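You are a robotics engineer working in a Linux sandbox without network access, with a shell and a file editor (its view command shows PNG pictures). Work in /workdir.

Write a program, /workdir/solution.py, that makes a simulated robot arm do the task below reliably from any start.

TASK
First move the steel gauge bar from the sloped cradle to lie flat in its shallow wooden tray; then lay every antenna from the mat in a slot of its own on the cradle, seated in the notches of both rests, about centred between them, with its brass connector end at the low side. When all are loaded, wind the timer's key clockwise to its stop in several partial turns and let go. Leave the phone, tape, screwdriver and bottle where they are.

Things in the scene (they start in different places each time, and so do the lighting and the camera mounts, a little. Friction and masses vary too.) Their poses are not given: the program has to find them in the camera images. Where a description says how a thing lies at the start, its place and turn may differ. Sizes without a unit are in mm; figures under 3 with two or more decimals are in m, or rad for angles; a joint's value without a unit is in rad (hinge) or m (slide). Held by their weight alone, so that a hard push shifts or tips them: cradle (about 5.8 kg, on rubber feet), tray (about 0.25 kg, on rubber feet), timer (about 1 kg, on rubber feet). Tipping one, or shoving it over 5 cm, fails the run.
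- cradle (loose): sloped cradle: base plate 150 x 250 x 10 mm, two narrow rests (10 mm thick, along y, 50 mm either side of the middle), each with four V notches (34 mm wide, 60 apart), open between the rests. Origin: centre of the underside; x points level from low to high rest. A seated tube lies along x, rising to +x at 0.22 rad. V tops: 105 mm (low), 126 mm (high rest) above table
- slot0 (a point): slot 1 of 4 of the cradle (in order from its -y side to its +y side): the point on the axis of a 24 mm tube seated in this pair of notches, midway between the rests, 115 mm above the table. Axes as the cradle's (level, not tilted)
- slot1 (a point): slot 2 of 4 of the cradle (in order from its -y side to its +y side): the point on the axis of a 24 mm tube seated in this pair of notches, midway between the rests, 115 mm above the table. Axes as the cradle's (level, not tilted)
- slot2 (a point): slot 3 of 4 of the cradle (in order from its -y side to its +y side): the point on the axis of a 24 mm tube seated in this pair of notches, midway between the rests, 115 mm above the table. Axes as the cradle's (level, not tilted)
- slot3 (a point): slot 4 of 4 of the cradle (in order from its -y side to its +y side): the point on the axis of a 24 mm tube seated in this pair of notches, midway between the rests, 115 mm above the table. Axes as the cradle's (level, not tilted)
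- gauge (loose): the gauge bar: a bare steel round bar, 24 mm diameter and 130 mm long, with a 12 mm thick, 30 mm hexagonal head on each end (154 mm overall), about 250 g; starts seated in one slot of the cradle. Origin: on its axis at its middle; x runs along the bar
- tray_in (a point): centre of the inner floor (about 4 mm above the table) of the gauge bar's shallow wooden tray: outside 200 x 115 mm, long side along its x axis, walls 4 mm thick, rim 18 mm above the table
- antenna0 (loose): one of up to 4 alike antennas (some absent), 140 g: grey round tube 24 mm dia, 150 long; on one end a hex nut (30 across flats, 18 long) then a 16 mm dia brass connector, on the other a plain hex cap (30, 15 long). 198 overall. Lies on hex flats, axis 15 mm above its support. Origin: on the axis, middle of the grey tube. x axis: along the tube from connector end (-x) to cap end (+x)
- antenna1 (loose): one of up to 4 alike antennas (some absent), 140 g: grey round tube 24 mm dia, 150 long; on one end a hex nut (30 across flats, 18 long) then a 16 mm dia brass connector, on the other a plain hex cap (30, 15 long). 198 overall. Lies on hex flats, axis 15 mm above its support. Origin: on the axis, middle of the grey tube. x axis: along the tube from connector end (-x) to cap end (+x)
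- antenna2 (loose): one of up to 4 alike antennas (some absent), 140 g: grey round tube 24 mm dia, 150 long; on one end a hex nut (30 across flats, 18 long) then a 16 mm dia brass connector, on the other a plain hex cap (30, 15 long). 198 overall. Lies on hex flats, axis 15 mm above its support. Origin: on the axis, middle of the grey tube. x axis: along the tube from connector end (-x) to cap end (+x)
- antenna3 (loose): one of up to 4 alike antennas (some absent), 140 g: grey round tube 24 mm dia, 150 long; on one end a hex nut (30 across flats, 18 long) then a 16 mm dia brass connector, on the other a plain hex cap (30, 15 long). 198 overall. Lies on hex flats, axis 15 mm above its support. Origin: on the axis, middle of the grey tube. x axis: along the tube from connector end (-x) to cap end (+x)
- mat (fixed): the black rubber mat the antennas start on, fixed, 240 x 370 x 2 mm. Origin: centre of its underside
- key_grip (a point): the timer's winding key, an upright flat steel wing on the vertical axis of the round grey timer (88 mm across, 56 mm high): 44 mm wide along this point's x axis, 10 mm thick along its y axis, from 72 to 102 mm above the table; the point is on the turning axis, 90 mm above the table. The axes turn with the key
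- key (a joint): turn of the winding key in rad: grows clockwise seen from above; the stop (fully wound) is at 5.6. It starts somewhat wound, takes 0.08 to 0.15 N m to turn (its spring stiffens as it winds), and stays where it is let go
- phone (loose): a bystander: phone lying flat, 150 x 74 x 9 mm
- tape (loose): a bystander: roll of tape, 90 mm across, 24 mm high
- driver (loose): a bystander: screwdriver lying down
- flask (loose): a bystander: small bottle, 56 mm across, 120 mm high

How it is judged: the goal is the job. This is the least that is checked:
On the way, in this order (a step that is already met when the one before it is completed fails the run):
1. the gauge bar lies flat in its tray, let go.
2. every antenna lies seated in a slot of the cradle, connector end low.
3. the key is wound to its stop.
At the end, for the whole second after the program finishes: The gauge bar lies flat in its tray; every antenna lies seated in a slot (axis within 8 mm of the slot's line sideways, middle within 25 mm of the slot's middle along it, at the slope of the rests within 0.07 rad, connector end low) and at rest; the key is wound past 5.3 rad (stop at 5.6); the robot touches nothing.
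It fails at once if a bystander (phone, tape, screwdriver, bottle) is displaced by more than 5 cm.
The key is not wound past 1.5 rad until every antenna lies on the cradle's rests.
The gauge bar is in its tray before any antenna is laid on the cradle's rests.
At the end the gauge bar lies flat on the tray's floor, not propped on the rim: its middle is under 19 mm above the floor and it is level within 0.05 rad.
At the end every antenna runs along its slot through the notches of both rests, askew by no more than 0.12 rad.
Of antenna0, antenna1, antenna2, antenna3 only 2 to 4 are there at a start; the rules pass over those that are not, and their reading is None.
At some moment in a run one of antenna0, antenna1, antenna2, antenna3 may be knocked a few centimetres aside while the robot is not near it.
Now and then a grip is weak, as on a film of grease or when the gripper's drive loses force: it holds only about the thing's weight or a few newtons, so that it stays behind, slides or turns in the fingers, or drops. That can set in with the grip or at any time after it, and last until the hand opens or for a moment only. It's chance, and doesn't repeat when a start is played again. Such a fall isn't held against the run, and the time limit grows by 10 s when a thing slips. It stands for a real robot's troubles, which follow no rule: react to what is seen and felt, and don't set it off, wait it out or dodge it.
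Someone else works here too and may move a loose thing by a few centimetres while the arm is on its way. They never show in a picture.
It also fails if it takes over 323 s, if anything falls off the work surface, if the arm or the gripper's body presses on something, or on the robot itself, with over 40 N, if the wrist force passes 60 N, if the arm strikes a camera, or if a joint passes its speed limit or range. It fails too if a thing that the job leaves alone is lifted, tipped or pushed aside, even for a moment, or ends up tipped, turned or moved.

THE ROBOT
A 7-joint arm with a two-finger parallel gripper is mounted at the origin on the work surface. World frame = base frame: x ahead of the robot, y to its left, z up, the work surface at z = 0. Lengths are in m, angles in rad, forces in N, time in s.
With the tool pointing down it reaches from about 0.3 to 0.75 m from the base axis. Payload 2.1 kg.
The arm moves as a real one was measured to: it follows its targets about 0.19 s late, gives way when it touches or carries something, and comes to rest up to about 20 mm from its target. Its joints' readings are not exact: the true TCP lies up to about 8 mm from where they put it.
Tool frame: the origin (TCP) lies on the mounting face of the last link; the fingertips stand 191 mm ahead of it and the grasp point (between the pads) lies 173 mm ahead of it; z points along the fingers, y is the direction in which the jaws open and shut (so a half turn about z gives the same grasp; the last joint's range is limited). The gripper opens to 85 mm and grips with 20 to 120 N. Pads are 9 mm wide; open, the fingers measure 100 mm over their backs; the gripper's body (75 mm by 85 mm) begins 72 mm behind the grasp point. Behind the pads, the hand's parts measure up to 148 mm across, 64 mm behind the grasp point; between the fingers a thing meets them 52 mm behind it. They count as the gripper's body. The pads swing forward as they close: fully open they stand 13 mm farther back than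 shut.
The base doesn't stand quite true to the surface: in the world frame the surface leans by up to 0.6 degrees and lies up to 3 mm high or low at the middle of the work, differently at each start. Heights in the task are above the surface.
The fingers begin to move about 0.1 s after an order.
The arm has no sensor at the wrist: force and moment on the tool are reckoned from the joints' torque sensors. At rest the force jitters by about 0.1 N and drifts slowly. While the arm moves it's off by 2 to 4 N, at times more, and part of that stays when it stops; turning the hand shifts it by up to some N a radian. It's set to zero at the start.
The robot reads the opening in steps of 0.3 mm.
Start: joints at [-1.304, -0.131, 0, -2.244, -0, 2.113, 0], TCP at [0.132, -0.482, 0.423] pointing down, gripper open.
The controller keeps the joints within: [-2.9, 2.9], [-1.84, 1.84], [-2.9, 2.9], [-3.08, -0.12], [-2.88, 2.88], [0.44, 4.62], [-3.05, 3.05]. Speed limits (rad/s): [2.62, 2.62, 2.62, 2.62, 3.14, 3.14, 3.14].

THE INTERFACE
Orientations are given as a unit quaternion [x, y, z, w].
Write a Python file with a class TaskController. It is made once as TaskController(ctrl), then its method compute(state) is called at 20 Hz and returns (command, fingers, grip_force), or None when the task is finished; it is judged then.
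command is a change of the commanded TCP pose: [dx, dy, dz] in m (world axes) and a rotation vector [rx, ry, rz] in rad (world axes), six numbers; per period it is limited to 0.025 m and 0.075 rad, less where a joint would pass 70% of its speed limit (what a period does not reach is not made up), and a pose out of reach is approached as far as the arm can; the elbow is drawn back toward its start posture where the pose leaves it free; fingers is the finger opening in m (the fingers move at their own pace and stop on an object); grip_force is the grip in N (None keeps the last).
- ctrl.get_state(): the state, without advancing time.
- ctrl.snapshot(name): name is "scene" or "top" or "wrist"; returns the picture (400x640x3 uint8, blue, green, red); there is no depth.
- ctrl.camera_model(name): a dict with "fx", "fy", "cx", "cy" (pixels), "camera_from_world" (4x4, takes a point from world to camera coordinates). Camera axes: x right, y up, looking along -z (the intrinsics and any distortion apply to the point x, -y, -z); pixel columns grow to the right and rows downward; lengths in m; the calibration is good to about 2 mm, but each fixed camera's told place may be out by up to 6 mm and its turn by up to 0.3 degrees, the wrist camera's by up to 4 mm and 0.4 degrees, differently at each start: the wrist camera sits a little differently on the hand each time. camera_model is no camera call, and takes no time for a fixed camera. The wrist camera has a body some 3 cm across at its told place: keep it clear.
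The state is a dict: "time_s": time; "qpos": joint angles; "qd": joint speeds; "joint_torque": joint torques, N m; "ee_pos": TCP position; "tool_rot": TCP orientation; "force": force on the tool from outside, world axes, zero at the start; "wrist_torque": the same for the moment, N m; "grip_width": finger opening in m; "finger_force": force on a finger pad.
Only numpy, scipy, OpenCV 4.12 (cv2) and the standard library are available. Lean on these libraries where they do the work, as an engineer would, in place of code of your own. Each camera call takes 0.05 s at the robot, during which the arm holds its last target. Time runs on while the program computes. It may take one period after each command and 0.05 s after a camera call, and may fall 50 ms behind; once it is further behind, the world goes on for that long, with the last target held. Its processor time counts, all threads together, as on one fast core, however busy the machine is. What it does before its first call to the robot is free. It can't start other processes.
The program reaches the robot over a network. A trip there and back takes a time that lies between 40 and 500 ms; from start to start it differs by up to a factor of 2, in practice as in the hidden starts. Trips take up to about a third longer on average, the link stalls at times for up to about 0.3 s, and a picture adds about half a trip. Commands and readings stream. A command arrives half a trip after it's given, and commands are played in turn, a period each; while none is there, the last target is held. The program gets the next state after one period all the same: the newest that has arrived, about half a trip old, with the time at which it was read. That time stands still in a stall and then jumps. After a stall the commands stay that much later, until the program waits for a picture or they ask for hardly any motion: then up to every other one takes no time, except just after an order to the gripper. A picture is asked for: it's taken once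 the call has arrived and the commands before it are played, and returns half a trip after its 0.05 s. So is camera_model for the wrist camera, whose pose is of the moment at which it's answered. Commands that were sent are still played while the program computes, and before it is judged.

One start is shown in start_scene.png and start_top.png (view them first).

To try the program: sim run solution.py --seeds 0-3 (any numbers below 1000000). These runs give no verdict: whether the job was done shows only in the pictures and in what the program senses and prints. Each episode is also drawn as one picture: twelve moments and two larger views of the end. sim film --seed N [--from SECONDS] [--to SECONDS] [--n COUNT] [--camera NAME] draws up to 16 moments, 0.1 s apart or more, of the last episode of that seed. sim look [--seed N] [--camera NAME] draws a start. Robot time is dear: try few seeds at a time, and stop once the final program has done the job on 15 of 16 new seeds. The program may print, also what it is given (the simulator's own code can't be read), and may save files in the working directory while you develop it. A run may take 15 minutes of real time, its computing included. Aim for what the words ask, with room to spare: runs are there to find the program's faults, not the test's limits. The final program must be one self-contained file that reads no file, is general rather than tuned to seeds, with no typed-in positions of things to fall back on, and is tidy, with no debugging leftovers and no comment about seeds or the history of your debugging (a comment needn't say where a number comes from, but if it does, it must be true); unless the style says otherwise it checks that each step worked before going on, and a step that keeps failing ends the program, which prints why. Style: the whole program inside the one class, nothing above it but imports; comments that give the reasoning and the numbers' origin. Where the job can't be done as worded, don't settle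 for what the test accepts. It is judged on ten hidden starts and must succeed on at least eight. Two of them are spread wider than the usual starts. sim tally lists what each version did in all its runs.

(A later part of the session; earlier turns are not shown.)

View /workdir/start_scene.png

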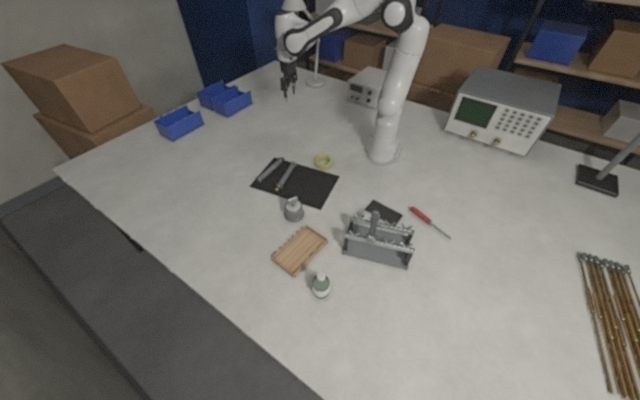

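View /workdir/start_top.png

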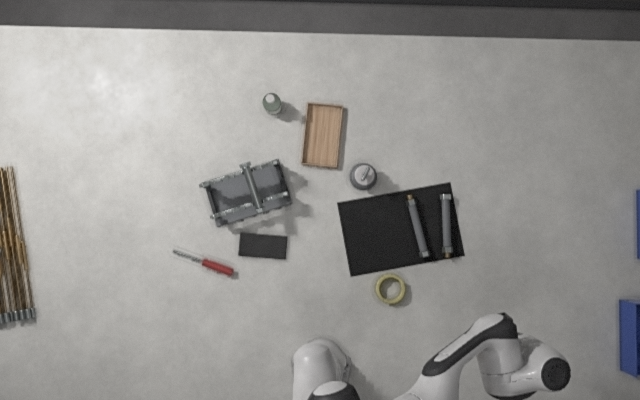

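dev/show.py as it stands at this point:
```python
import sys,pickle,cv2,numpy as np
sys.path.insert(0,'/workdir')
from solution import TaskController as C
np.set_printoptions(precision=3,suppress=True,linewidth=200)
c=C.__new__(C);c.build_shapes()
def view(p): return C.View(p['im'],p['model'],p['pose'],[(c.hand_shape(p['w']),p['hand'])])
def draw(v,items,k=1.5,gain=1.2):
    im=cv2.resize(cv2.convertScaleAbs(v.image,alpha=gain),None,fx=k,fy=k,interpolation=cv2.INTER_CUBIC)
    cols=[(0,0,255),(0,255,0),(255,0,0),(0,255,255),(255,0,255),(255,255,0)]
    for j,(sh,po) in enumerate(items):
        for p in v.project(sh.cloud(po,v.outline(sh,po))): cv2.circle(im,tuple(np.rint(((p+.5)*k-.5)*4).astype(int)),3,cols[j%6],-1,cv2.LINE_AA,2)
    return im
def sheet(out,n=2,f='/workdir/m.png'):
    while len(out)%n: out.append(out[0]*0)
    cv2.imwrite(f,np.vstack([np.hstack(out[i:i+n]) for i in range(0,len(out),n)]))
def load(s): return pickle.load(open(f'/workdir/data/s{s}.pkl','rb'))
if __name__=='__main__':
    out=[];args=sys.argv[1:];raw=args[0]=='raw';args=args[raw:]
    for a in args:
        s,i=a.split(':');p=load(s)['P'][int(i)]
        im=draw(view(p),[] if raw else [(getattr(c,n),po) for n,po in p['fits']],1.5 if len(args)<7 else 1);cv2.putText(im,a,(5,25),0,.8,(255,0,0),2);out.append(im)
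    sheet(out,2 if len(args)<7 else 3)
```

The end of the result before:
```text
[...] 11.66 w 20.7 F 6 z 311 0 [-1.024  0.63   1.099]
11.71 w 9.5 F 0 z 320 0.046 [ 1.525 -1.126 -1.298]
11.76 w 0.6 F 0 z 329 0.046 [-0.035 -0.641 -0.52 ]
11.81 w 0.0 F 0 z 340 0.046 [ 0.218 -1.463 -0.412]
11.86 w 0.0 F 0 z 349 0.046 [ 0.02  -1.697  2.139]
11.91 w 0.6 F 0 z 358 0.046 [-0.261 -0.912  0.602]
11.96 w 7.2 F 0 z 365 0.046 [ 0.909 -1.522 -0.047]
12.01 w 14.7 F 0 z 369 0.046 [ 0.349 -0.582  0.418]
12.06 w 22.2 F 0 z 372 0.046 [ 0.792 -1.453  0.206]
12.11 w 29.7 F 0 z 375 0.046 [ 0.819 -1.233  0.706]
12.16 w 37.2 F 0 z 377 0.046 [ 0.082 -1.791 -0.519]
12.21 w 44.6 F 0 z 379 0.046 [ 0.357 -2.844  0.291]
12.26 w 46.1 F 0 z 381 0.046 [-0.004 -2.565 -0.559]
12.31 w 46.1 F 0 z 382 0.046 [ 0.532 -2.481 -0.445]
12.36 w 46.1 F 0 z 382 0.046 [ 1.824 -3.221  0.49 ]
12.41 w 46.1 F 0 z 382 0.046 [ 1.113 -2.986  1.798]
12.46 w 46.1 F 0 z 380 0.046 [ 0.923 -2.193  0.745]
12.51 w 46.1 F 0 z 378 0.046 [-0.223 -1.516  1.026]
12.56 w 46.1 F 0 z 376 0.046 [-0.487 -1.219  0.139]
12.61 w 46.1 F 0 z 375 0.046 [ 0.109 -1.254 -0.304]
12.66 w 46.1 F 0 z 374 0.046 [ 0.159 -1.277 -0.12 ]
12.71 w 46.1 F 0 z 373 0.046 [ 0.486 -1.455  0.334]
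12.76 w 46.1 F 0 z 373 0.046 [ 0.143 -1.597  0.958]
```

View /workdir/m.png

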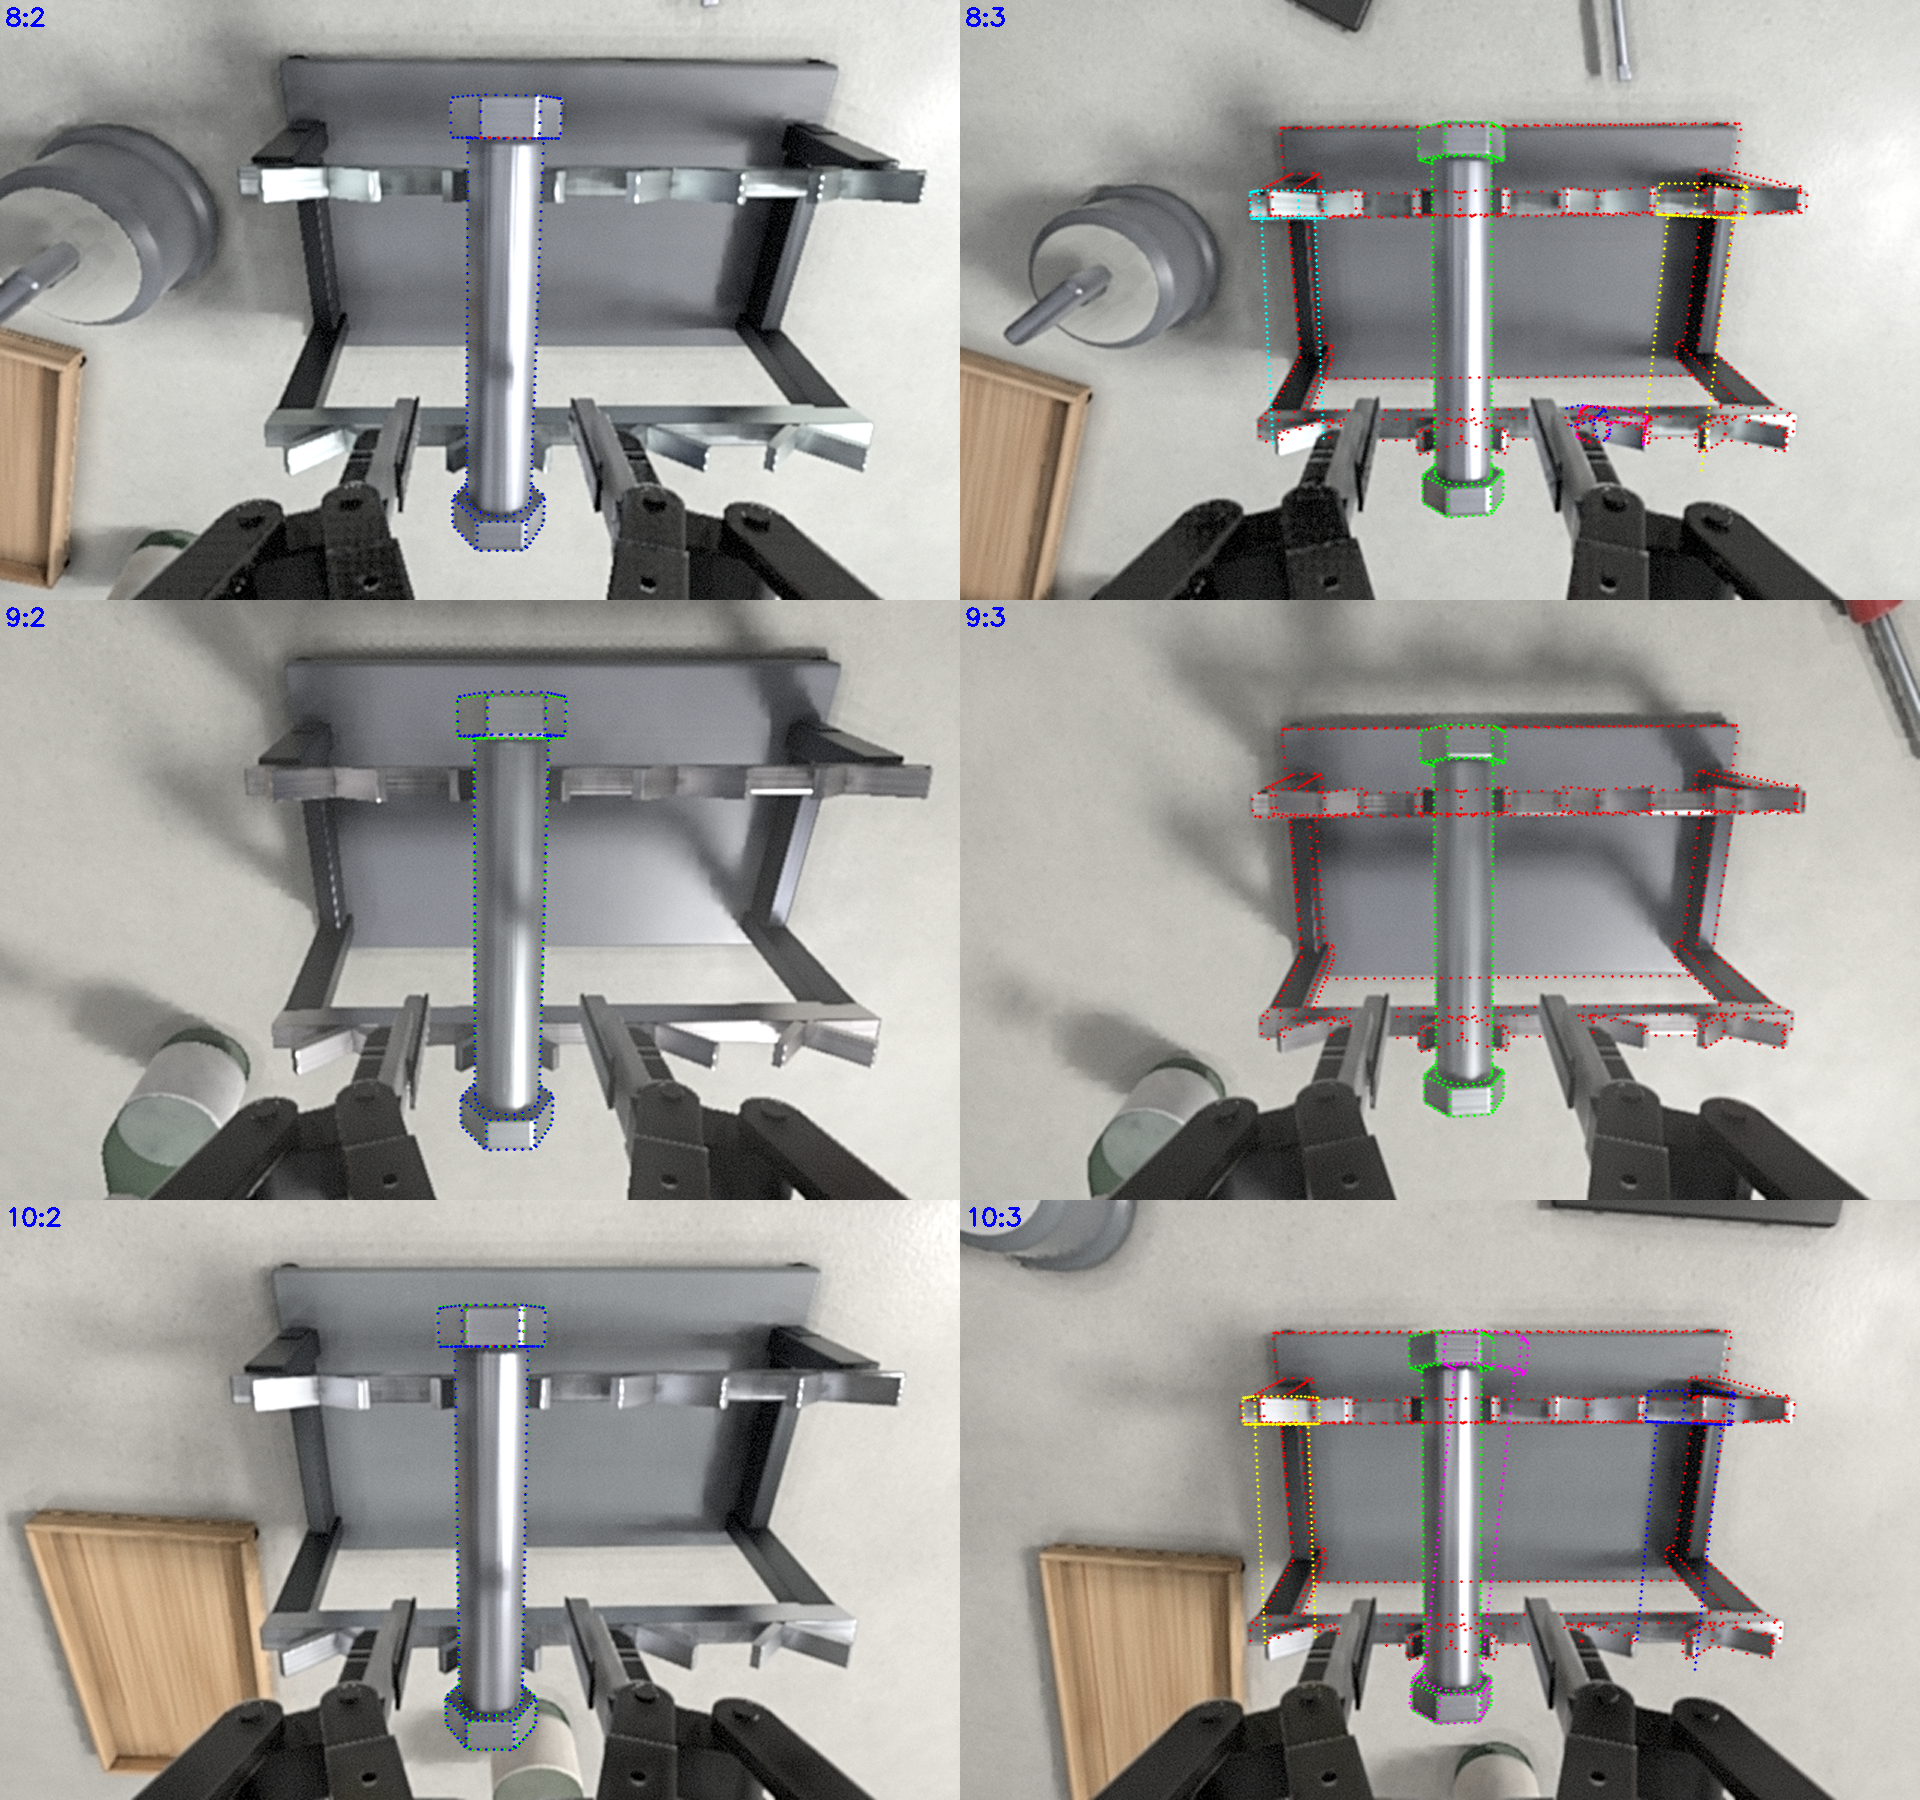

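```bash
cd /workdir; export OPENBLAS_NUM_THREADS=1; for s in 10; do echo == $s; grep -v "  fit\|settle\|seat [0-9]" data/s$s.txt | cut -c1-130 | sed -n '19,$p'; done;  python3 dev/show.py 10:6 10:7 10:8 10:12 10:13 10:14 9:6 9:7 9:8
```

View /workdir/m.png

```bash
cd /workdir; for s in 9 8; do echo == $s; grep -v "  fit\|settle\|seat [0-9]" data/s$s.txt | cut -c1-110 | sed -n '19,$p'; done
```

```text
== 10
  19.6    held True [ 4.2 -0.3 -4.1] [-0.003 -0.071 -0.104]
  21.1 FORCED DROP
  23.0 LOOK 6 goal [ 0.704 -0.093  0.29  -0.131  0.   ] err [  4.6  -1.   -1.1  -9.8 -17.7  19.3]
  25.4 LOOK 7 goal [ 0.576 -0.289  0.205 -0.386  0.   ] err [ 4.4 -2.8 -3.7 -6.9 18.5 -0.9]
  25.4    plan shift -24 open 46 room 2 nb 3
  27.1 LOOK 8 goal [ 0.589 -0.297  0.087 -0.406  0.084] err [-1.5 -1.2 -6.5 -9.3 18.8 12.4]
  27.1    plan shift -24 open 46 room 1 nb 3
  29.4 lower True err [-0.8  0.7 -1.2  5.6  7.5 -1.2] dF [0.709 0.089 0.718]
  29.9 fingers (0,) 18.7 0.5s F 80
  31.8 LOOK 9 goal [ 0.58  -0.287  0.205 -0.403  0.   ] err [  6.2  -0.4  -3.5  -0.5 -13.6   4.9]
  31.8    held True [-25.2  -0.2 -12.4] [ 3.14  -0.003  0.066]
  34.2 LOOK 10 goal [ 0.732 -0.092  0.205 -0.044  0.   ] err [  0.8   0.1  -5.5   0.6 -14.9  -1.1]
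  34.2    held True [-25.2   0.2 -12.6] [3.139 0.038 0.039]
  34.2    tray_shape [ 705.8 -106.2    9.3] [-0.025  0.001 -0.005] score 0.87  cpu 0.15
  35.7 LOOK 11 goal [ 0.731 -0.107  0.085 -0.022 -0.039] err [ -2.3   0.1  -8.9  -2.9   8.8 -11.6]
  35.7    held True [-25.4   0.3 -16.2] [3.14  0.035 0.041]
  35.7    tray_shape [ 710.5 -101.3    6. ] [-0.019 -0.001 -0.002] score 0.91  cpu 0.14
  38.9 lower True err [ 2.  -0.2  3.4  0.1 -4.7  0. ] dF [-2.607 -0.111  4.106]
  39.3 fingers (0.042,) 40.6 0.3s F 1
  41.5 LOOK 12 goal [ 0.711 -0.101  0.205 -0.019  0.   ] err [  5.4  -1.8  -3.9 -10.6  10.1  -3. ]
  41.5    tray_shape [ 707.6 -105.6    6.1] [-0.021  0.016 -0.007] score 0.90  cpu 0.16
  41.5    intray False [ 2.5  4.3 18.9] [ 0.002 -0.018  0.005]
  42.3 LOOK 13 goal [ 0.71  -0.101  0.205 -0.019  0.   ] err [  5.4  -1.8  -4.  -10.5  10.1  -3. ]
  42.3    plan shift 0 open 46 room 21 nb 3
  44.2 LOOK 14 goal [ 0.74  -0.108  0.071 -0.023  0.   ] err [-2.5  0.5 -2.1 -8.9  1.9 -1.8]
  44.2    plan shift 0 open 46 room 20 nb 3
  46.8 lower True err [ 0.5  2.1  1.4  0.1 -0.1  0.3] dF [0.66  1.369 1.648]
  47.3 fingers (0,) 20.4 0.5s F 79
  48.6 FORCED DROP
  49.1 LOOK 15 goal [ 0.74  -0.102  0.205 -0.016  0.   ] err [  7.3  -0.3  -1.8  -4.6 -20.4  -0.8]
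  49.1    held False [ 0. -0. -4.] [ 0.    -0.071 -0.152]
  50.9 LOOK 16 goal [ 0.708 -0.106  0.205 -0.021  0.   ] err [ 5.6  0.4 -3.7 -7.   9.8 -3.5]
  50.9    tray_shape [ 707.5 -105.6    6. ] [-0.022  0.015 -0.006] score 0.89  cpu 0.14
  50.9    intray False [32.   4.  18.3] [ 0.006 -0.086 -0.146]
  52.1 LOOK 17 goal [ 0.74  -0.102  0.205 -0.016  0.   ] err [  1.1  -2.   -3.1 -10.8 -15.7  -3. ]
  52.1    plan shift -0 open 46 room 21 nb 3
  53.8 LOOK 18 goal [ 0.748 -0.107  0.074  0.008  0.083] err [  0.6  -1.4  -6.2 -17.6  11.3 -11. ]
  53.8    plan shift -0 open 46 room 18 nb 3
  55.8 lower True err [-4.3  1.  -1.2 -1.8  3.7  0.5] dF [-0.34   0.479  1.205]
  56.2 fingers (0,) 20.2 0.5s F 78
  58.4 LOOK 19 goal [ 0.748 -0.1    0.205  0.013  0.   ] err [  1.3   2.   -6.2  13.4 -15.3   7.4]
  58.4    held True [-24.    0.2  -0.4] [ 0.     0.043 -0.04 ]
  59.4 LOOK 20 goal [ 0.732 -0.106  0.205 -0.023  0.   ] err [ 7.4  0.7 -7.4  6.8  0.7 18.9]
  59.4    held True [-18.3   0.1  -1.1] [-0.     0.034 -0.044]
  59.4    tray_shape [ 707.7 -105.9    6.6] [-0.026  0.01   0.001] score 0.87  cpu 0.15
  60.9 LOOK 21 goal [ 0.726 -0.107  0.072 -0.026  0.024] err [-0.1  2.  -9.3  3.5 11.1 19. ]
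  60.9    held True [-18.2   0.3  -2.6] [ 0.    -0.017  0.073]
  60.9    tray_shape [705.3 -99.5   4.9] [-0.017  0.001 -0.   ] score 0.92  cpu 0.12
  63.0 lower True err [-3.1  1.3  1.1  5.4 17.  -1.3] dF [ 0.083 -0.246  2.277]
  63.4 fingers (0.042,) 41.2 0.4s F 1
  65.5 LOOK 22 goal [ 0.705 -0.099  0.205 -0.017  0.   ] err [ 6.1  1.9 -3.8  0.6  8.9 -0.8]
  65.5    tray_shape [ 708.3 -106.4    6.7] [-0.025  0.018 -0.004] score 0.89  cpu 0.13
  65.5    intray False [-3.4  6.8 17.2] [ 0.007 -0.017  0.004]
  66.4 LOOK 23 goal [ 0.705 -0.099  0.205 -0.017  0.   ] err [ 6.   1.9 -4.1  0.6  9.1 -0.8]
  66.4    plan shift -0 open 46 room 15 nb 3
  68.4 LOOK 24 goal [ 0.729 -0.107  0.063 -0.027  0.   ] err [-1.3  2.7 -3.1 -1.8  0.3  3.9]
  68.4    plan shift -0 open 46 room 17 nb 3
  71.6 lower True err [-5.9  0.7  2.  -0.3  2.5  0.2] dF [ 1.189 -0.248  0.602]
  72.1 fingers (0,) 19.9 0.5s F 79
  73.4 FORCED DROP
  73.9 LOOK 25 goal [ 0.714 -0.1    0.205 -0.021  0.   ] err [  2.6  -0.6  -2.3  -4.6 -17.3   1.4]
  73.9    held False [ 0.  0. -4.] [ 0.     0.023 -0.17 ]
  75.7 LOOK 26 goal [ 0.708 -0.106  0.205 -0.025  0.   ] err [  7.8   1.   -2.3  -5.1 -17.2  -1.6]
  75.7    tray_shape [ 711.7 -104.4    6.6] [-0.025  0.015 -0.003] score 0.87  cpu 0.14
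  75.7    intray False [ 2.2  4.2 11.9] [ 0.003  0.008 -0.167]
```

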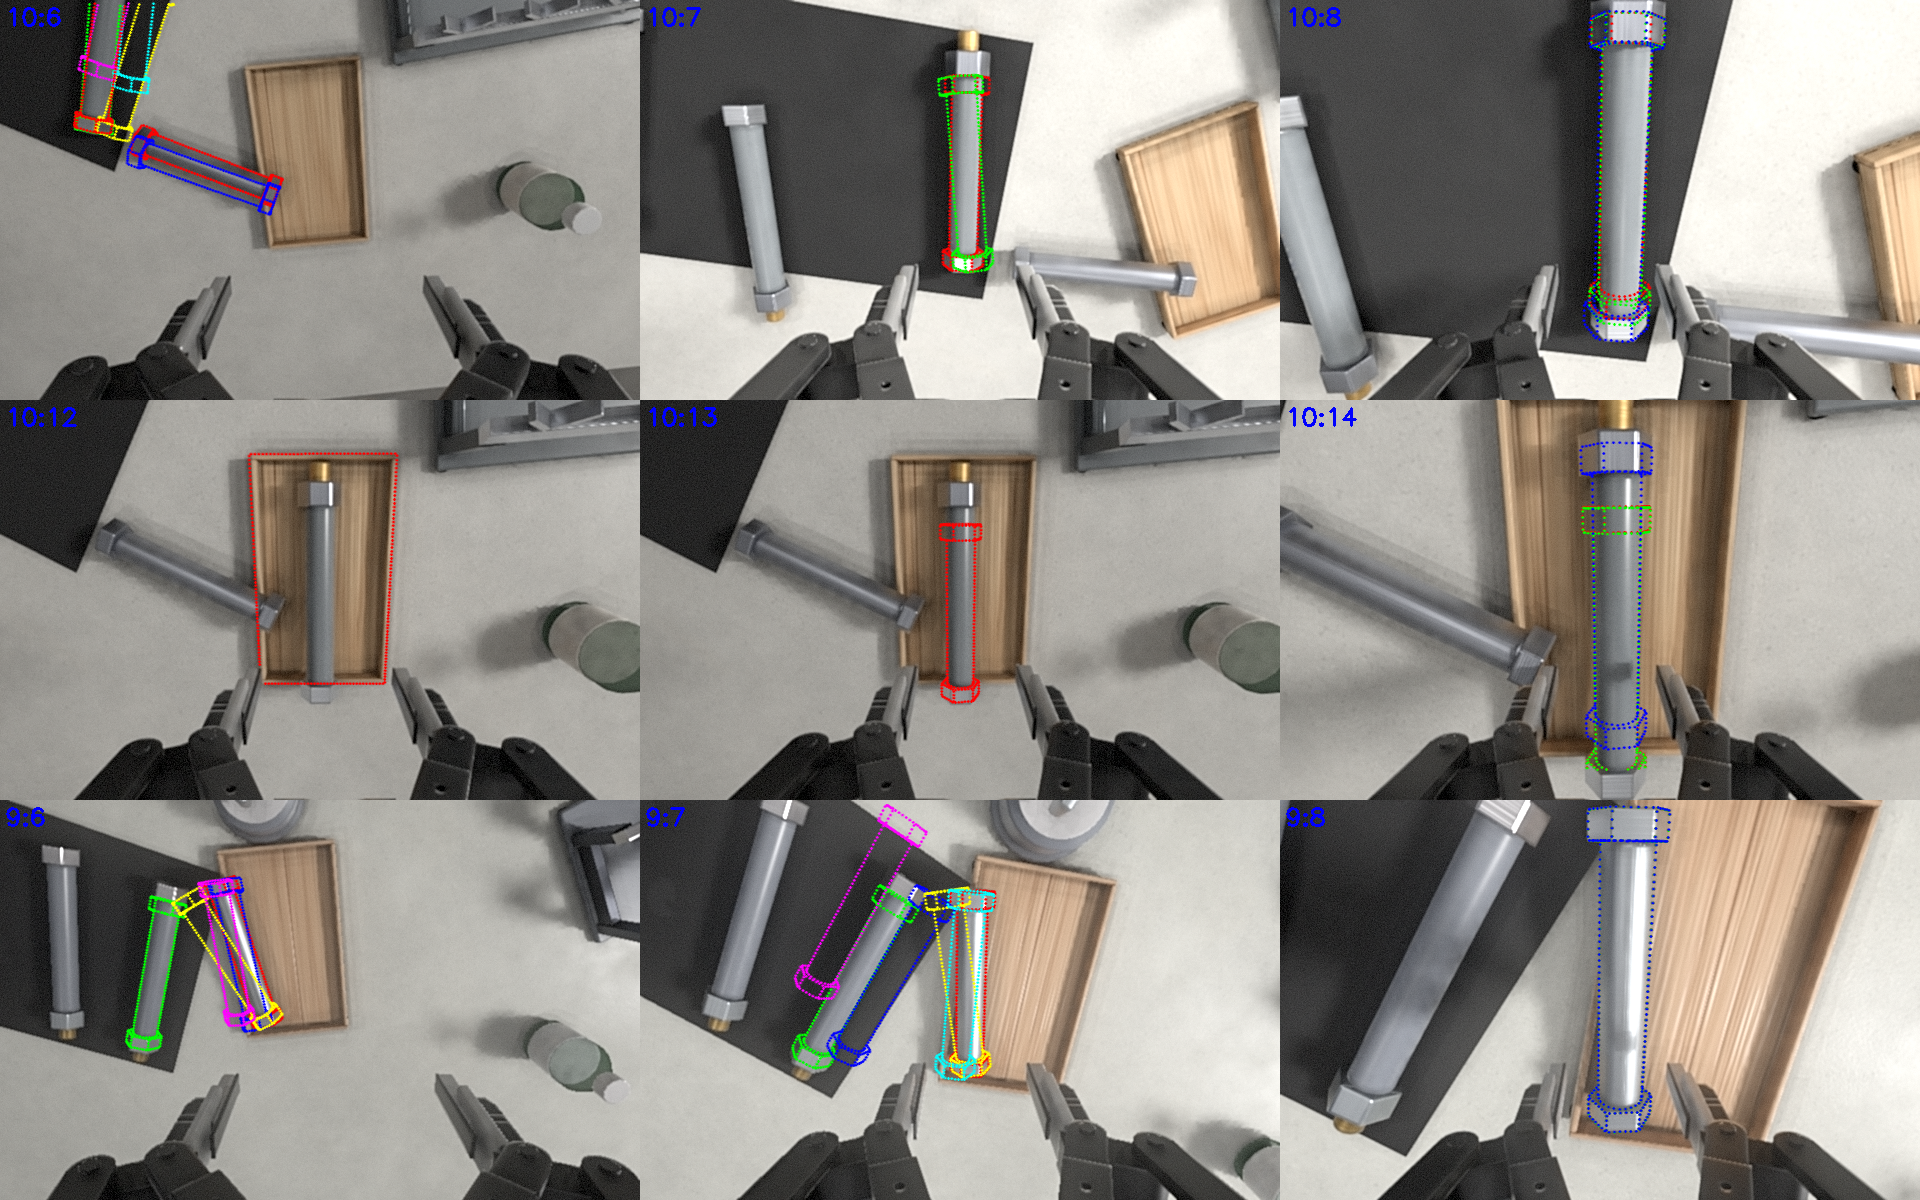

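```text
== 9
  21.0    held True [ 6.  -0.1 -4.1] [-0.003 -0.046  0.028]
  22.9 FORCED DROP
  24.9 LOOK 6 goal [ 0.607 -0.118  0.29  -0.193  0.   ] err [  5.4   1.1  -1.1   4.9 -20.5  17.5]
  26.9 LOOK 7 goal [ 0.594 -0.199  0.205  0.102  0.   ] err [  1.2   1.5  -5.1   3.9  14.5 -11.7]
  26.9    plan shift 40 open 46 room 5 nb 3
  29.1 LOOK 8 goal [ 0.634 -0.191  0.074  0.082  0.   ] err [-1.3  0.4 -6.5  0.1 12.3 18. ]
  29.1    plan shift 24 open 46 room 6 nb 3
  31.5 lower True err [-0.4  0.1  0.   1.3  9.2  0. ] dF [-2.663  0.535  2.532]
  32.0 fingers (0,) 19.6 0.5s F 79
  34.2 LOOK 9 goal [ 0.62  -0.188  0.205  0.092  0.   ] err [  4.   -2.7  -9.3 -13.   24.   -8.5]
  34.2    held True [-24.2   0.7  -4.5] [-0.028 -0.035 -0.201]
  35.4 LOOK 10 goal [ 0.632 -0.119  0.205 -0.044  0.   ] err [ 4.9 -0.1 -9.6 -1.  19.7 19. ]
  35.4    held True [-24.5   0.9  -6.9] [-0.033 -0.057 -0.179]
  35.4    tray_shape [ 600.6 -150.5    4.6] [-0.087 -0.    -0.002] score 0.94  cpu 0.15
  37.6 LOOK 11 goal [ 0.625 -0.153  0.074 -0.053 -0.057] err [ -2.7  -1.1 -10.   -0.9   8.6  -5.2]
  37.6    held True [-24.8   1.5  -8.3] [-0.024 -0.019 -0.185]
  37.6    tray_shape [ 588.9 -142.5    2.3] [-0.079  0.004  0.   ] score 0.98  cpu 0.14
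  41.3 lower True err [-4.3  1.3  0.9 -1.5  0.5  2.1] dF [ 0.606 -1.371 -0.767]
  41.7 fingers (0.042,) 41.8 0.4s F 0
  44.0 LOOK 12 goal [ 0.589 -0.142  0.205 -0.079  0.   ] err [ 5.2 -0.3 -3.3 -0.7 15.5 20.5]
  44.0    tray_shape [ 599.8 -147.8    4.1] [-0.082  0.014 -0.004] score 0.97  cpu 0.15
  44.0    intray True [-15.2  -3.1  19. ] [-0.007  0.     0.   ]
  47.1 LOOK 13 goal [ 0.605 -0.276  0.205  2.521  0.   ] err [ -1.2   3.9  -3.2   1.8  -3.5 -16.5]
  47.1    seat None None
  47.1    plan shift -6 open 46 room 19 nb 1
  53.8 LOOK 14 goal [ 0.535 -0.251  0.071 -3.389  0.   ] err [ -5.8   0.1  -6.4 -10.1  36.5  -5. ]
  53.8    plan shift -6 open 46 room 12 nb 1
  56.2 lower True err [-2.9  1.3 -0.4  1.3  2.3 -0.4] dF [-0.041  0.927  0.341]
  56.8 fingers (0,) 19.3 0.5s F 80
  58.8 LOOK 15 goal [ 0.537 -0.243  0.205 -3.375  0.   ] err [-0.8  1.5 -6.2  9.5 -0.1 16. ]
  58.8    held True [ 3.6 -0.6 -7.6] [-0.082  0.034  0.095]
  61.0 FORCED DROP
  63.4 LOOK 16 goal [0.564 0.286 0.29  0.469 0.   ] err [  7.1   1.3  -3.6  -3.3 -20.6 -11.2]
  66.6 LOOK 17 goal [ 0.622  0.211  0.205 -1.418  0.   ] err [ -0.3  -5.8  -0.4 -25.3  12.9  21.9]
  66.6    cradle_shape [555.4 282.6  -3.8] [ 0.321 -0.008 -0.023] score 0.63  cpu 0.26
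  69.7 LOOK 18 goal [0.622 0.211 0.29  0.327 0.   ] err [  6.    4.3  -6.4  12.4 -13.2 -15.7]
  72.9 LOOK 19 goal [ 0.619  0.21   0.205 -1.429  0.   ] err [  0.3  -4.3   0.2 -25.9  12.7  22.3]
  72.9    cradle_shape [555.4 282.4  -3.7] [ 0.324 -0.008 -0.023] score 0.62  cpu 0.27
  76.2 LOOK 20 goal [0.619 0.21  0.29  0.327 0.   ] err [  5.9   4.4  -6.4  12.3 -13.1 -15.9]
  79.4 LOOK 21 goal [ 0.619  0.21   0.205 -1.437  0.   ] err [  0.3  -4.3   0.2 -26.   12.8  22.2]
  79.4    cradle_shape [555.5 282.6  -3.3] [ 0.319 -0.008 -0.024] score 0.64  cpu 0.24
  82.6 LOOK 22 goal [0.619 0.21  0.29  0.327 0.   ] err [  5.9   4.4  -6.4  12.3 -13.1 -15.9]
  85.7 LOOK 23 goal [ 0.619  0.21   0.205 -1.429  0.   ] err [  0.3  -4.3   0.2 -26.   12.7  22.3]
  85.7    cradle_shape [555.5 282.4  -3.7] [ 0.324 -0.008 -0.023] score 0.63  cpu 0.22
  89.1 LOOK 24 goal [0.619 0.21  0.29  0.327 0.   ] err [  5.9   4.4  -6.4  12.3 -13.2 -15.5]
  92.2 LOOK 25 goal [ 0.619  0.21   0.205 -1.435  0.   ] err [  0.3  -4.3   0.2 -26.1  12.8  22.3]
  92.2    cradle_shape [555.5 282.7  -3.5] [ 0.319 -0.008 -0.023] score 0.64  cpu 0.26
  95.5 LOOK 26 goal [0.619 0.21  0.29  0.327 0.   ] err [  6.    4.4  -6.4  12.3 -13.2 -15.9]
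 100.1 LOOK 27 goal [ 0.618  0.21   0.205 -1.446  0.   ] err [  0.3  -4.3   0.2 -26.1  12.9  22.3]
 100.1    cradle_shape [555.5 282.9  -3.5] [ 0.319 -0.009 -0.022] score 0.63  cpu 0.24
 103.3 LOOK 28 goal [0.618 0.21  0.29  0.327 0.   ] err [  5.9   4.4  -6.4  12.4 -13.1 -15.9]
 106.4 LOOK 29 goal [ 0.619  0.21   0.205 -1.431  0.   ] err [  0.3  -4.3   0.2 -26.   12.7  22.3]
 106.4    cradle_shape [555.4 282.4  -3.8] [ 0.324 -0.008 -0.024] score 0.63  cpu 0.23
 109.6 LOOK 30 goal [0.619 0.21  0.29  0.327 0.   ] err [  5.9   4.4  -6.4  12.3 -13.2 -15.9]
 112.7 LOOK 31 goal [ 0.619  0.21   0.205 -1.436  0.   ] err [  0.3  -4.3   0.2 -26.   12.7  22.3]
 112.7    cradle_shape [555.4 282.8  -3.7] [ 0.319 -0.008 -0.023] score 0.64  cpu 0.24
 115.9 LOOK 32 goal [0.619 0.21  0.29  0.327 0.   ] err [  5.9   4.4  -6.4  12.3 -13.1 -15.9]
 119.0 LOOK 33 goal [ 0.619  0.21   0.205 -1.427  0.   ] err [  0.3  -4.3   0.2 -26.   12.7  22.3]
 119.0    cradle_shape [555.7 281.7  -5.1] [ 0.316 -0.003 -0.022] score 0.60  cpu 0.26
 122.2 LOOK 34 goal [0.619 0.21  0.29  0.327 0.   ] err [  5.9   4.3  -6.4  12.4 -13.1 -16. ]
 125.3 LOOK 35 goal [ 0.619  0.21   0.205 -1.434  0.   ] err [  0.3  -4.3   0.2 -26.   12.8  22.3]
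 125.3    cradle_shape [555.5 282.5  -3.8] [ 0.316 -0.006 -0.023] score 0.63  cpu 0.26
 128.5 LOOK 36 goal [0.619 0.21  0.29  0.327 0.   ] err [  5.9   4.4  -6.4  12.3 -13.1 -15.9]
 131.6 LOOK 37 goal [ 0.619  0.21   0.205 -1.436  0.   ] err [  0.3  -4.3   0.2 -26.   12.8  22.3]
 131.6    cradle_shape [555.5 282.7  -3.2] [ 0.319 -0.008 -0.023] score 0.64  cpu 0.26
 134.8 LOOK 38 goal [0.619 0.21  0.29  0.327 0.   ] err [  5.9   4.4  -6.4  12.3 -13.1 -15.9]
 137.9 LOOK 39 goal [ 0.619  0.21   0.205 -1.429  0.   ] err [  0.3  -4.3   0.2 -26.   12.7  22.3]
 137.9    cradle_shape [555.5 282.4  -3.5] [ 0.324 -0.009 -0.023] score 0.62  cpu 0.26
 141.2 LOOK 40 goal [0.619 0.21  0.29  0.327 0.   ] err [  5.9   4.4  -6.4  12.3 -13.2 -15.9]
== 8
  21.1 LOOK 5 goal [0.467 0.296 0.205 0.331 0.   ] err [  3.5  -1.1  -3.7  -5.2 -26.1  -9.6]
  21.1    held True [ 30.9   1.6 -56.1] [0.059 0.998 0.014]
  22.6 LOOK 6 goal [0.468 0.296 0.205 0.331 0.   ] err [  3.2  -1.   -1.9  -5.5 -25.8  -9.6]
  22.6    cradle_shape [462.7 319.9   1. ] [ 0.326  0.009 -0.012] score 0.66  cpu 0.28
  22.6    plan shift -0 open 46 room 26 nb 3
  24.7 LOOK 7 goal [0.461 0.29  0.165 0.328 0.217] err [ 5.9  1.1 -3.7 -5.8 13.4 10.7]
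  24.7    plan shift 0 open 46 room 25 nb 3
  26.8 lower True err [-2.3 -0.8 -1.1 -1.5  2.5  1. ] dF [-1.359  1.097 -0.278]
  27.4 fingers (0,) 19.6 0.6s F 79
  29.4 LOOK 8 goal [0.459 0.293 0.205 0.33  0.   ] err [  1.6  -1.5  -9.2  -9.7 -19.5  -8.8]
  29.4    held True [ 2.1  0.1 -4.4] [-0.004 -0.008 -0.081]
  32.0 LOOK 9 goal [ 0.712  0.037  0.205 -0.035  0.   ] err [  0.2   0.6  -9.   -5.  -11.6  -0.7]
  32.0    held True [ 2.4  0.1 -5.5] [-0.004  0.005 -0.074]
  32.0    tray_shape [723.2  45.5   5.3] [-0.036 -0.005  0.   ] score 0.96  cpu 0.15
  33.6 LOOK 10 goal [ 0.721  0.046  0.075 -0.033  0.01 ] err [ -2.5   0.2 -12.2  -2.   12.9  11.5]
  33.6    held True [ 2.7  0.1 -4. ] [-0.009 -0.066 -0.174]
  33.6    tray_shape [724.4  50.1   3.5] [-0.029 -0.001 -0.001] score 0.99  cpu 0.13
  37.3 lower True err [ 1.2 -0.2  1.9  0.9  1.   5.6] dF [-0.147 -0.095  2.436]
  37.7 fingers (0.042,) 41.8 0.4s F 0
  39.8 LOOK 11 goal [ 0.724  0.05   0.205 -0.029  0.   ] err [ 6.1  0.4 -4.1  8.3  8.1 15.5]
  39.8    tray_shape [723.6  44.3   5.3] [-0.038  0.008 -0.005] score 0.96  cpu 0.15
  39.8    intray True [  4.2 -10.4  19. ] [0.014 0.    0.   ]
  41.9 LOOK 12 goal [ 0.484 -0.069  0.205  0.     0.   ] err [  2.4   2.7  -0.4   9.3  15.5 -16.4]
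  41.9    seat None None
  41.9    plan shift -6 open 31 room 0 nb 1
  43.9 LOOK 13 goal [ 0.474 -0.052  0.072  0.027  0.   ] err [ -2.2   0.4  -5.6  -2.9  16.  -11.4]
  43.9    plan shift -6 open 31 room 6 nb 1
  46.0 lower True err [-0.8  0.3 -0.2 -4.3  4.4 -0.9] dF [-0.339 -0.976  0.044]
  46.4 fingers (0,) 19.0 0.4s F 80
  48.4 LOOK 14 goal [ 0.475 -0.045  0.205  0.032  0.   ] err [  2.4   1.6  -3.6   2.1 -12.3   1.8]
  48.4    held True [ 6.9  0.1 -9.4] [ 0.003 -0.002 -0.076]
  50.0 FORCED DROP
  52.2 LOOK 15 goal [0.423 0.408 0.29  0.767 0.   ] err [  6.4   2.1  -2.    2.  -23.9 -11.9]
  54.5 LOOK 16 goal [0.436 0.339 0.205 0.312 0.   ] err [  6.8   0.   -3.2 -18.2   4.5  22. ]
  54.5    cradle_shape [464.  320.    2.4] [ 0.323  0.009 -0.015] score 0.70  cpu 0.28
  54.5    seat None None
  54.5    plan shift 6 open 46 room 7 nb 0
  56.6 LOOK 17 goal [0.44  0.346 0.109 0.313 0.   ] err [  0.4  -2.5  -5.9 -10.    9.6  19.3]
  56.6    plan shift 6 open 46 room 9 nb 0
  58.5 lower True err [ 0.3 -0.8 -0.4 -4.8  0.9  4.9] dF [-0.509 -0.367  0.702]
  59.0 fingers (0,) 19.0 0.5s F 75
  61.0 LOOK 18 goal [0.437 0.349 0.205 0.328 0.   ] err [  3.6   0.5  -3.5   3.5 -17.1  -4.4]
  61.0    held True [-6.6 -1.   2.1] [ 0.002 -0.028  0.032]
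  63.1 LOOK 19 goal [0.442 0.41  0.205 0.324 0.   ] err [  1.4   1.   -5.8   8.3 -14.3  18.4]
  63.1    held True [-6.6 -1.1  2. ] [ 0.    -0.026  0.034]
  63.1    cradle_shape [466.4 319.6   2. ] [ 0.322 -0.    -0.016] score 0.76  cpu 0.30
  65.5 LOOK 20 goal [0.443 0.41  0.16  0.325 0.194] err [ 3.8  2.8 -7.6 -9.5 16.8 10.2]
  65.5    held True [-6.5 -1.2  2. ] [-0.009 -0.029 -0.1  ]
  65.5    cradle_shape [467.  322.3   2. ] [ 0.326 -0.008 -0.012] score 0.70  cpu 0.29
  69.3 lower True err [-1.1 -1.3 -3.  -2.1 -0.1  1.5] dF [-0.331 -0.54   0.239]
  69.7 fingers (0.042,) 41.8 0.4s F 0
  71.8 LOOK 21 goal [0.437 0.409 0.205 0.328 0.   ] err [  3.7  -1.2  -3.3  -2.7 -28.9  -9.4]
  71.8    cradle_shape [465.9 320.6   3.1] [ 0.322 -0.    -0.015] score 0.76  cpu 0.30
  71.8    seat None None
  73.2 LOOK 22 goal [0.417 0.402 0.205 0.328 0.   ] err [ 11.4   4.3  -4.5  -7.  -19.3   3.4]
  73.2    cradle_shape [466.1 320.1   2.5] [ 0.323  0.002 -0.012] score 0.68  cpu 0.27
  73.2    seat None None
  73.2    plan shift -6 open 46 room 13 nb 0
  75.6 LOOK 23 goal [0.41  0.4   0.161 0.329 0.247] err [  4.2   3.8  -4.1 -11.2  11.4  10.5]
  75.6    plan shift -6 open 46 room 12 nb 0
  77.7 lower True err [-0.9 -1.1 -0.9 -1.9  2.5  0.5] dF [-0.287 -0.125 -0.964]
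  78.2 fingers (0,) 19.9 0.5s F 78
  79.4 FORCED DROP
  80.3 LOOK 24 goal [0.407 0.404 0.205 0.331 0.   ] err [  3.9  -0.8  -3.6  -1.6 -28.2  -9.2]
  80.3    held False [ 6.  0. -4.] [-0.     0.     0.295]
  81.9 LOOK 25 goal [0.414 0.406 0.205 0.331 0.   ] err [  2.3  -0.9  -2.4  -1.3 -29.3  -9.1]
  81.9    cradle_shape [465.7 320.8   3.2] [ 0.322  0.004 -0.015] score 0.68  cpu 0.30
  84.1 LOOK 26 goal [0.414 0.406 0.29  0.776 0.   ] err [  5.5   2.5  -1.4   1.3 -25.1 -12.2]
  86.3 LOOK 27 goal [0.326 0.371 0.205 0.356 0.   ] err [  5.2   0.9  -1.8 -22.1   2.3  22.5]
  86.3    seat None None
  86.3    plan shift -6 open 46 room 24 nb 0
  88.4 LOOK 28 goal [0.334 0.376 0.09  0.329 0.267] err [  0.7  -2.2  -3.9 -16.5   9.1   6.5]
  88.4    plan shift -6 open 46 room 30 nb 0
  90.8 lower True err [-0.   0.1  1.3 -1.2  0.7  0.9] dF [-1.397  0.651  1.365]
  91.4 fingers (0,) 21.3 0.6s F 78
  93.9 LOOK 29 goal [0.326 0.38  0.205 0.327 0.   ] err [  3.2  -0.8  -5.7  -0.9 -24.6  -7.7]
  93.9    held True [ 5.4  0.2 12.5] [-0.002 -0.229  0.026]
  97.7 LOOK 30 goal [ 0.479 -0.075  0.219 -0.036  0.   ] err [  8.4  -1.2  -4.6 -12.8  -7.   -8.9]
  97.7    held True [ 4.6  0.2 12.5] [ 0.006 -0.105  0.039]
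 100.3 LOOK 31 goal [ 0.482 -0.075  0.053 -0.044 -0.105] err [-4.8  0.7 -2.2 -8.9 12.1 -7.3]
 100.3    held True [5.5 0.5 3.1] [ 0.012 -0.112 -0.046]
 102.5 lower False err [ -4.8   1.1  -0.1   6.3   5.  -10.1] dF [-7.325  0.519 20.444]
 103.4 LOOK 32 goal [ 0.482 -0.075  0.062 -0.049 -0.112] err [  7.2   0.   -6.5   0.1 -14.7   9.5]
 103.4    held True [5.4 0.3 5.8] [ 0.003 -0.103  0.024]
 106.1 lower False err [-0.9  0.   1.5  3.5  3.9  8.2] dF [-1.279  1.612  9.603]
 106.5 fingers (0.042,) 41.8 0.4s F 0
 108.9 LOOK 33 goal [ 0.499 -0.171  0.205 -0.052  0.   ] err [-5.5  1.8 -1.2 -1.1 12.1 -7.5]
 108.9    seat None None
 108.9    plan shift -30 open 31 room 5 nb 1
 111.6 LOOK 34 goal [ 0.471 -0.091  0.076  0.03   0.   ] err [-1.9  1.2 -5.4 -2.4 14.3 20.3]
 111.6    plan shift -18 open 46 room -3 nb 1
 114.2 lower True err [ 0.  -0.3  0.9 -0.2  2.9  1.2] dF [-0.306  1.922  0.541]
 114.7 fingers (0,) 18.4 0.5s F 80
 116.8 LOOK 35 goal [ 0.487 -0.084  0.205  0.025  0.   ] err [ 4.9 -0.3 -2.7 -1.  -9.6 -2.6]
 116.8    held True [ 18.1  -0.1 -11.3] [ 0.003  0.017 -0.041]
 119.7 LOOK 36 goal [0.418 0.402 0.205 0.322 0.   ] err [ 0.8 -0.3 -5.6 11.3 -9.8  6.8]
 119.7    held True [ 18.8   0.2 -16.1] [ 0.005  0.018 -0.058]
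 119.7    cradle_shape [466.2 320.7   3. ] [ 0.323  0.    -0.012] score 0.79  cpu 0.29
 121.6 LOOK 37 goal [0.416 0.4   0.173 0.321 0.237] err [  3.3   2.6  -7.  -12.4  18.3   9.6]
 121.6    held True [ 18.4   0.5 -14.8] [ 0.008  0.021 -0.046]
 121.6    cradle_shape [465.  323.4   1.5] [ 0.325  0.    -0.014] score 0.71  cpu 0.30
 123.8 lower True err [-1.7  3.4  0.1  7.8 -5.5  3.4] dF [-4.863 -0.595  8.042]
 124.2 fingers (0.042,) 41.5 0.4s F 0
 126.2 LOOK 38 goal [0.436 0.41  0.205 0.328 0.   ] err [  4.8  -0.9  -4.3  -2.1 -27.4 -10.3]
 126.2    cradle_shape [466.1 320.7   3.3] [ 0.321 -0.    -0.016] score 0.76  cpu 0.27
 129.7 LOOK 39 goal [ 0.499 -0.171  0.205 -0.052  0.   ] err [ 3.7 -0.4 -2.5  0.2 19.  -7.1]
 129.7    seat None None
 129.7    plan shift -6 open 46 room 60 nb 0
 132.7 LOOK 40 goal [ 0.482 -0.049  0.066 -0.107  0.   ] err [ -1.8  -1.3  -5.4 -10.1  12.4  12.5]
 132.7    plan shift -6 open 46 room 53 nb 0
 135.0 lower True err [ 0.7 -0.1  0.6 -1.5  1.6 -3.7] dF [-0.313  0.221 -0.96 ]
 135.5 fingers (0,) 19.6 0.5s F 79
 137.5 LOOK 41 goal [ 0.486 -0.042  0.205 -0.088  0.   ] err [  5.9   2.8  -1.9  10.5 -13.6   1.8]
 137.5    held True [ 5.2  0.1 -3.9] [ 0.005 -0.013 -0.084]
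 140.1 LOOK 42 goal [0.45  0.349 0.205 0.319 0.   ] err [ 0.5  0.3 -4.8 14.5 -9.7  5.6]
 140.1    held True [ 4.9  0.3 -7.8] [ 0.002  0.017 -0.057]
 140.1    cradle_shape [465.  319.7   0.3] [ 0.326  0.003 -0.011] score 0.78  cpu 0.26
 142.1 LOOK 43 goal [0.449 0.347 0.166 0.326 0.234] err [ 3.9  2.8 -6.2 -7.5 17.6 11.2]
 142.1    held True [ 4.8  0.3 -6.9] [ 0.002  0.019 -0.023]
 142.1    cradle_shape [464.  322.9  -0.8] [ 0.328  0.    -0.011] score 0.69  cpu 0.28
 145.3 lower True err [-2.4  3.7  2.1  3.8 -6.1  3.8] dF [-3.933  0.389  7.343]
 145.7 fingers (0.042,) 41.8 0.4s F 0
 147.8 LOOK 44 goal [0.454 0.353 0.205 0.33  0.   ] err [  3.5  -0.2  -3.9  -3.9 -27.1  -9.1]
 147.8    cradle_shape [465.1 319.8   1. ] [ 0.323  0.003 -0.013] score 0.78  cpu 0.29
 152.3 LOOK 45 goal [ 0.479 -0.356  0.205 -3.246  0.   ] err [-1.1  1.5 -4.7 -1.9 -1.4 17.7]
 152.3    seat None None
 152.3    plan shift -6 open 46 room 161 nb 0
 154.3 LOOK 46 goal [ 0.483 -0.365  0.075 -3.244  0.   ] err [-4.7  1.7 -6.8  1.7 30.3 -2.8]
 154.3    plan shift -6 open 46 room 162 nb 0
 156.4 lower True err [-0.1 -0.4 -1.2  1.2  3.   5.7] dF [-0.961  0.251  0.599]
 157.0 fingers (0,) 19.3 0.6s F 81
 159.0 LOOK 47 goal [ 0.487 -0.361  0.205 -3.239  0.   ] err [-0.3  2.2 -5.8  3.4 -0.4 11.3]
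 159.0    held True [ 7.  -0.4 -5.8] [-0.005 -0.001  0.072]
 163.1 LOOK 48 goal [0.467 0.291 0.205 0.33  0.   ] err [  3.9   1.2  -6.7 -14.9  15.9  -9.6]
 163.1    held True [ 7.   0.3 -9.3] [-0.002  0.002 -0.02 ]
 163.1    cradle_shape [463.7 319.3  -0.7] [ 0.329  0.004 -0.003] score 0.74  cpu 0.32
 165.4 LOOK 49 goal [0.466 0.288 0.167 0.331 0.218] err [ 2.8  2.4 -7.3 -3.4 24.  13.8]
 165.4    held True [ 6.8  0.3 -9.2] [-0.004  0.001 -0.016]
 165.4    cradle_shape [461.3 323.8   0.1] [0.334 0.006 0.002] score 0.64  cpu 0.30
 168.7 lower True err [-1.8  3.4  1.6  2.  -5.5  1.7] dF [-3.469  1.566  9.539]
 169.1 fingers (0.042,) 41.8 0.4s F 0
 171.1 LOOK 50 goal [0.472 0.295 0.205 0.334 0.   ] err [  3.9  -1.3  -4.2  -4.8 -25.2  -9.2]
 171.1    cradle_shape [463.4 319.9   0.4] [0.33  0.005 0.005] score 0.73  cpu 0.28
 172.7 LOOK 51 goal [0.463 0.32  0.205 0.33  0.   ] err [  2.5  -1.6  -2.6   0.2 -24.   21.3]
 172.7    cradle_shape [464.  319.5  -0. ] [0.33  0.005 0.003] score 0.74  cpu 0.29
 176.0 LOOK 52 goal [ 0.724  0.044  0.205 -0.038  0.   ] err [  1.4   0.7  -2.9  -5.8 -18.4  -1.3]
 176.0    tray_shape [723.2  45.4   4.7] [-0.036  0.008 -0.005] score 0.96  cpu 0.13
 176.0    intray True [  4.2 -10.4  19. ] [0.013 0.    0.   ]
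 178.6 LOOK 53 goal [0.464 0.32  0.205 0.33  0.   ] err [ 3.5  2.6 -2.3 -1.3 18.6  7.5]
 178.6    cradle_shape [464.3 318.7   0.2] [0.332 0.001 0.004] score 0.72  cpu 0.32
```

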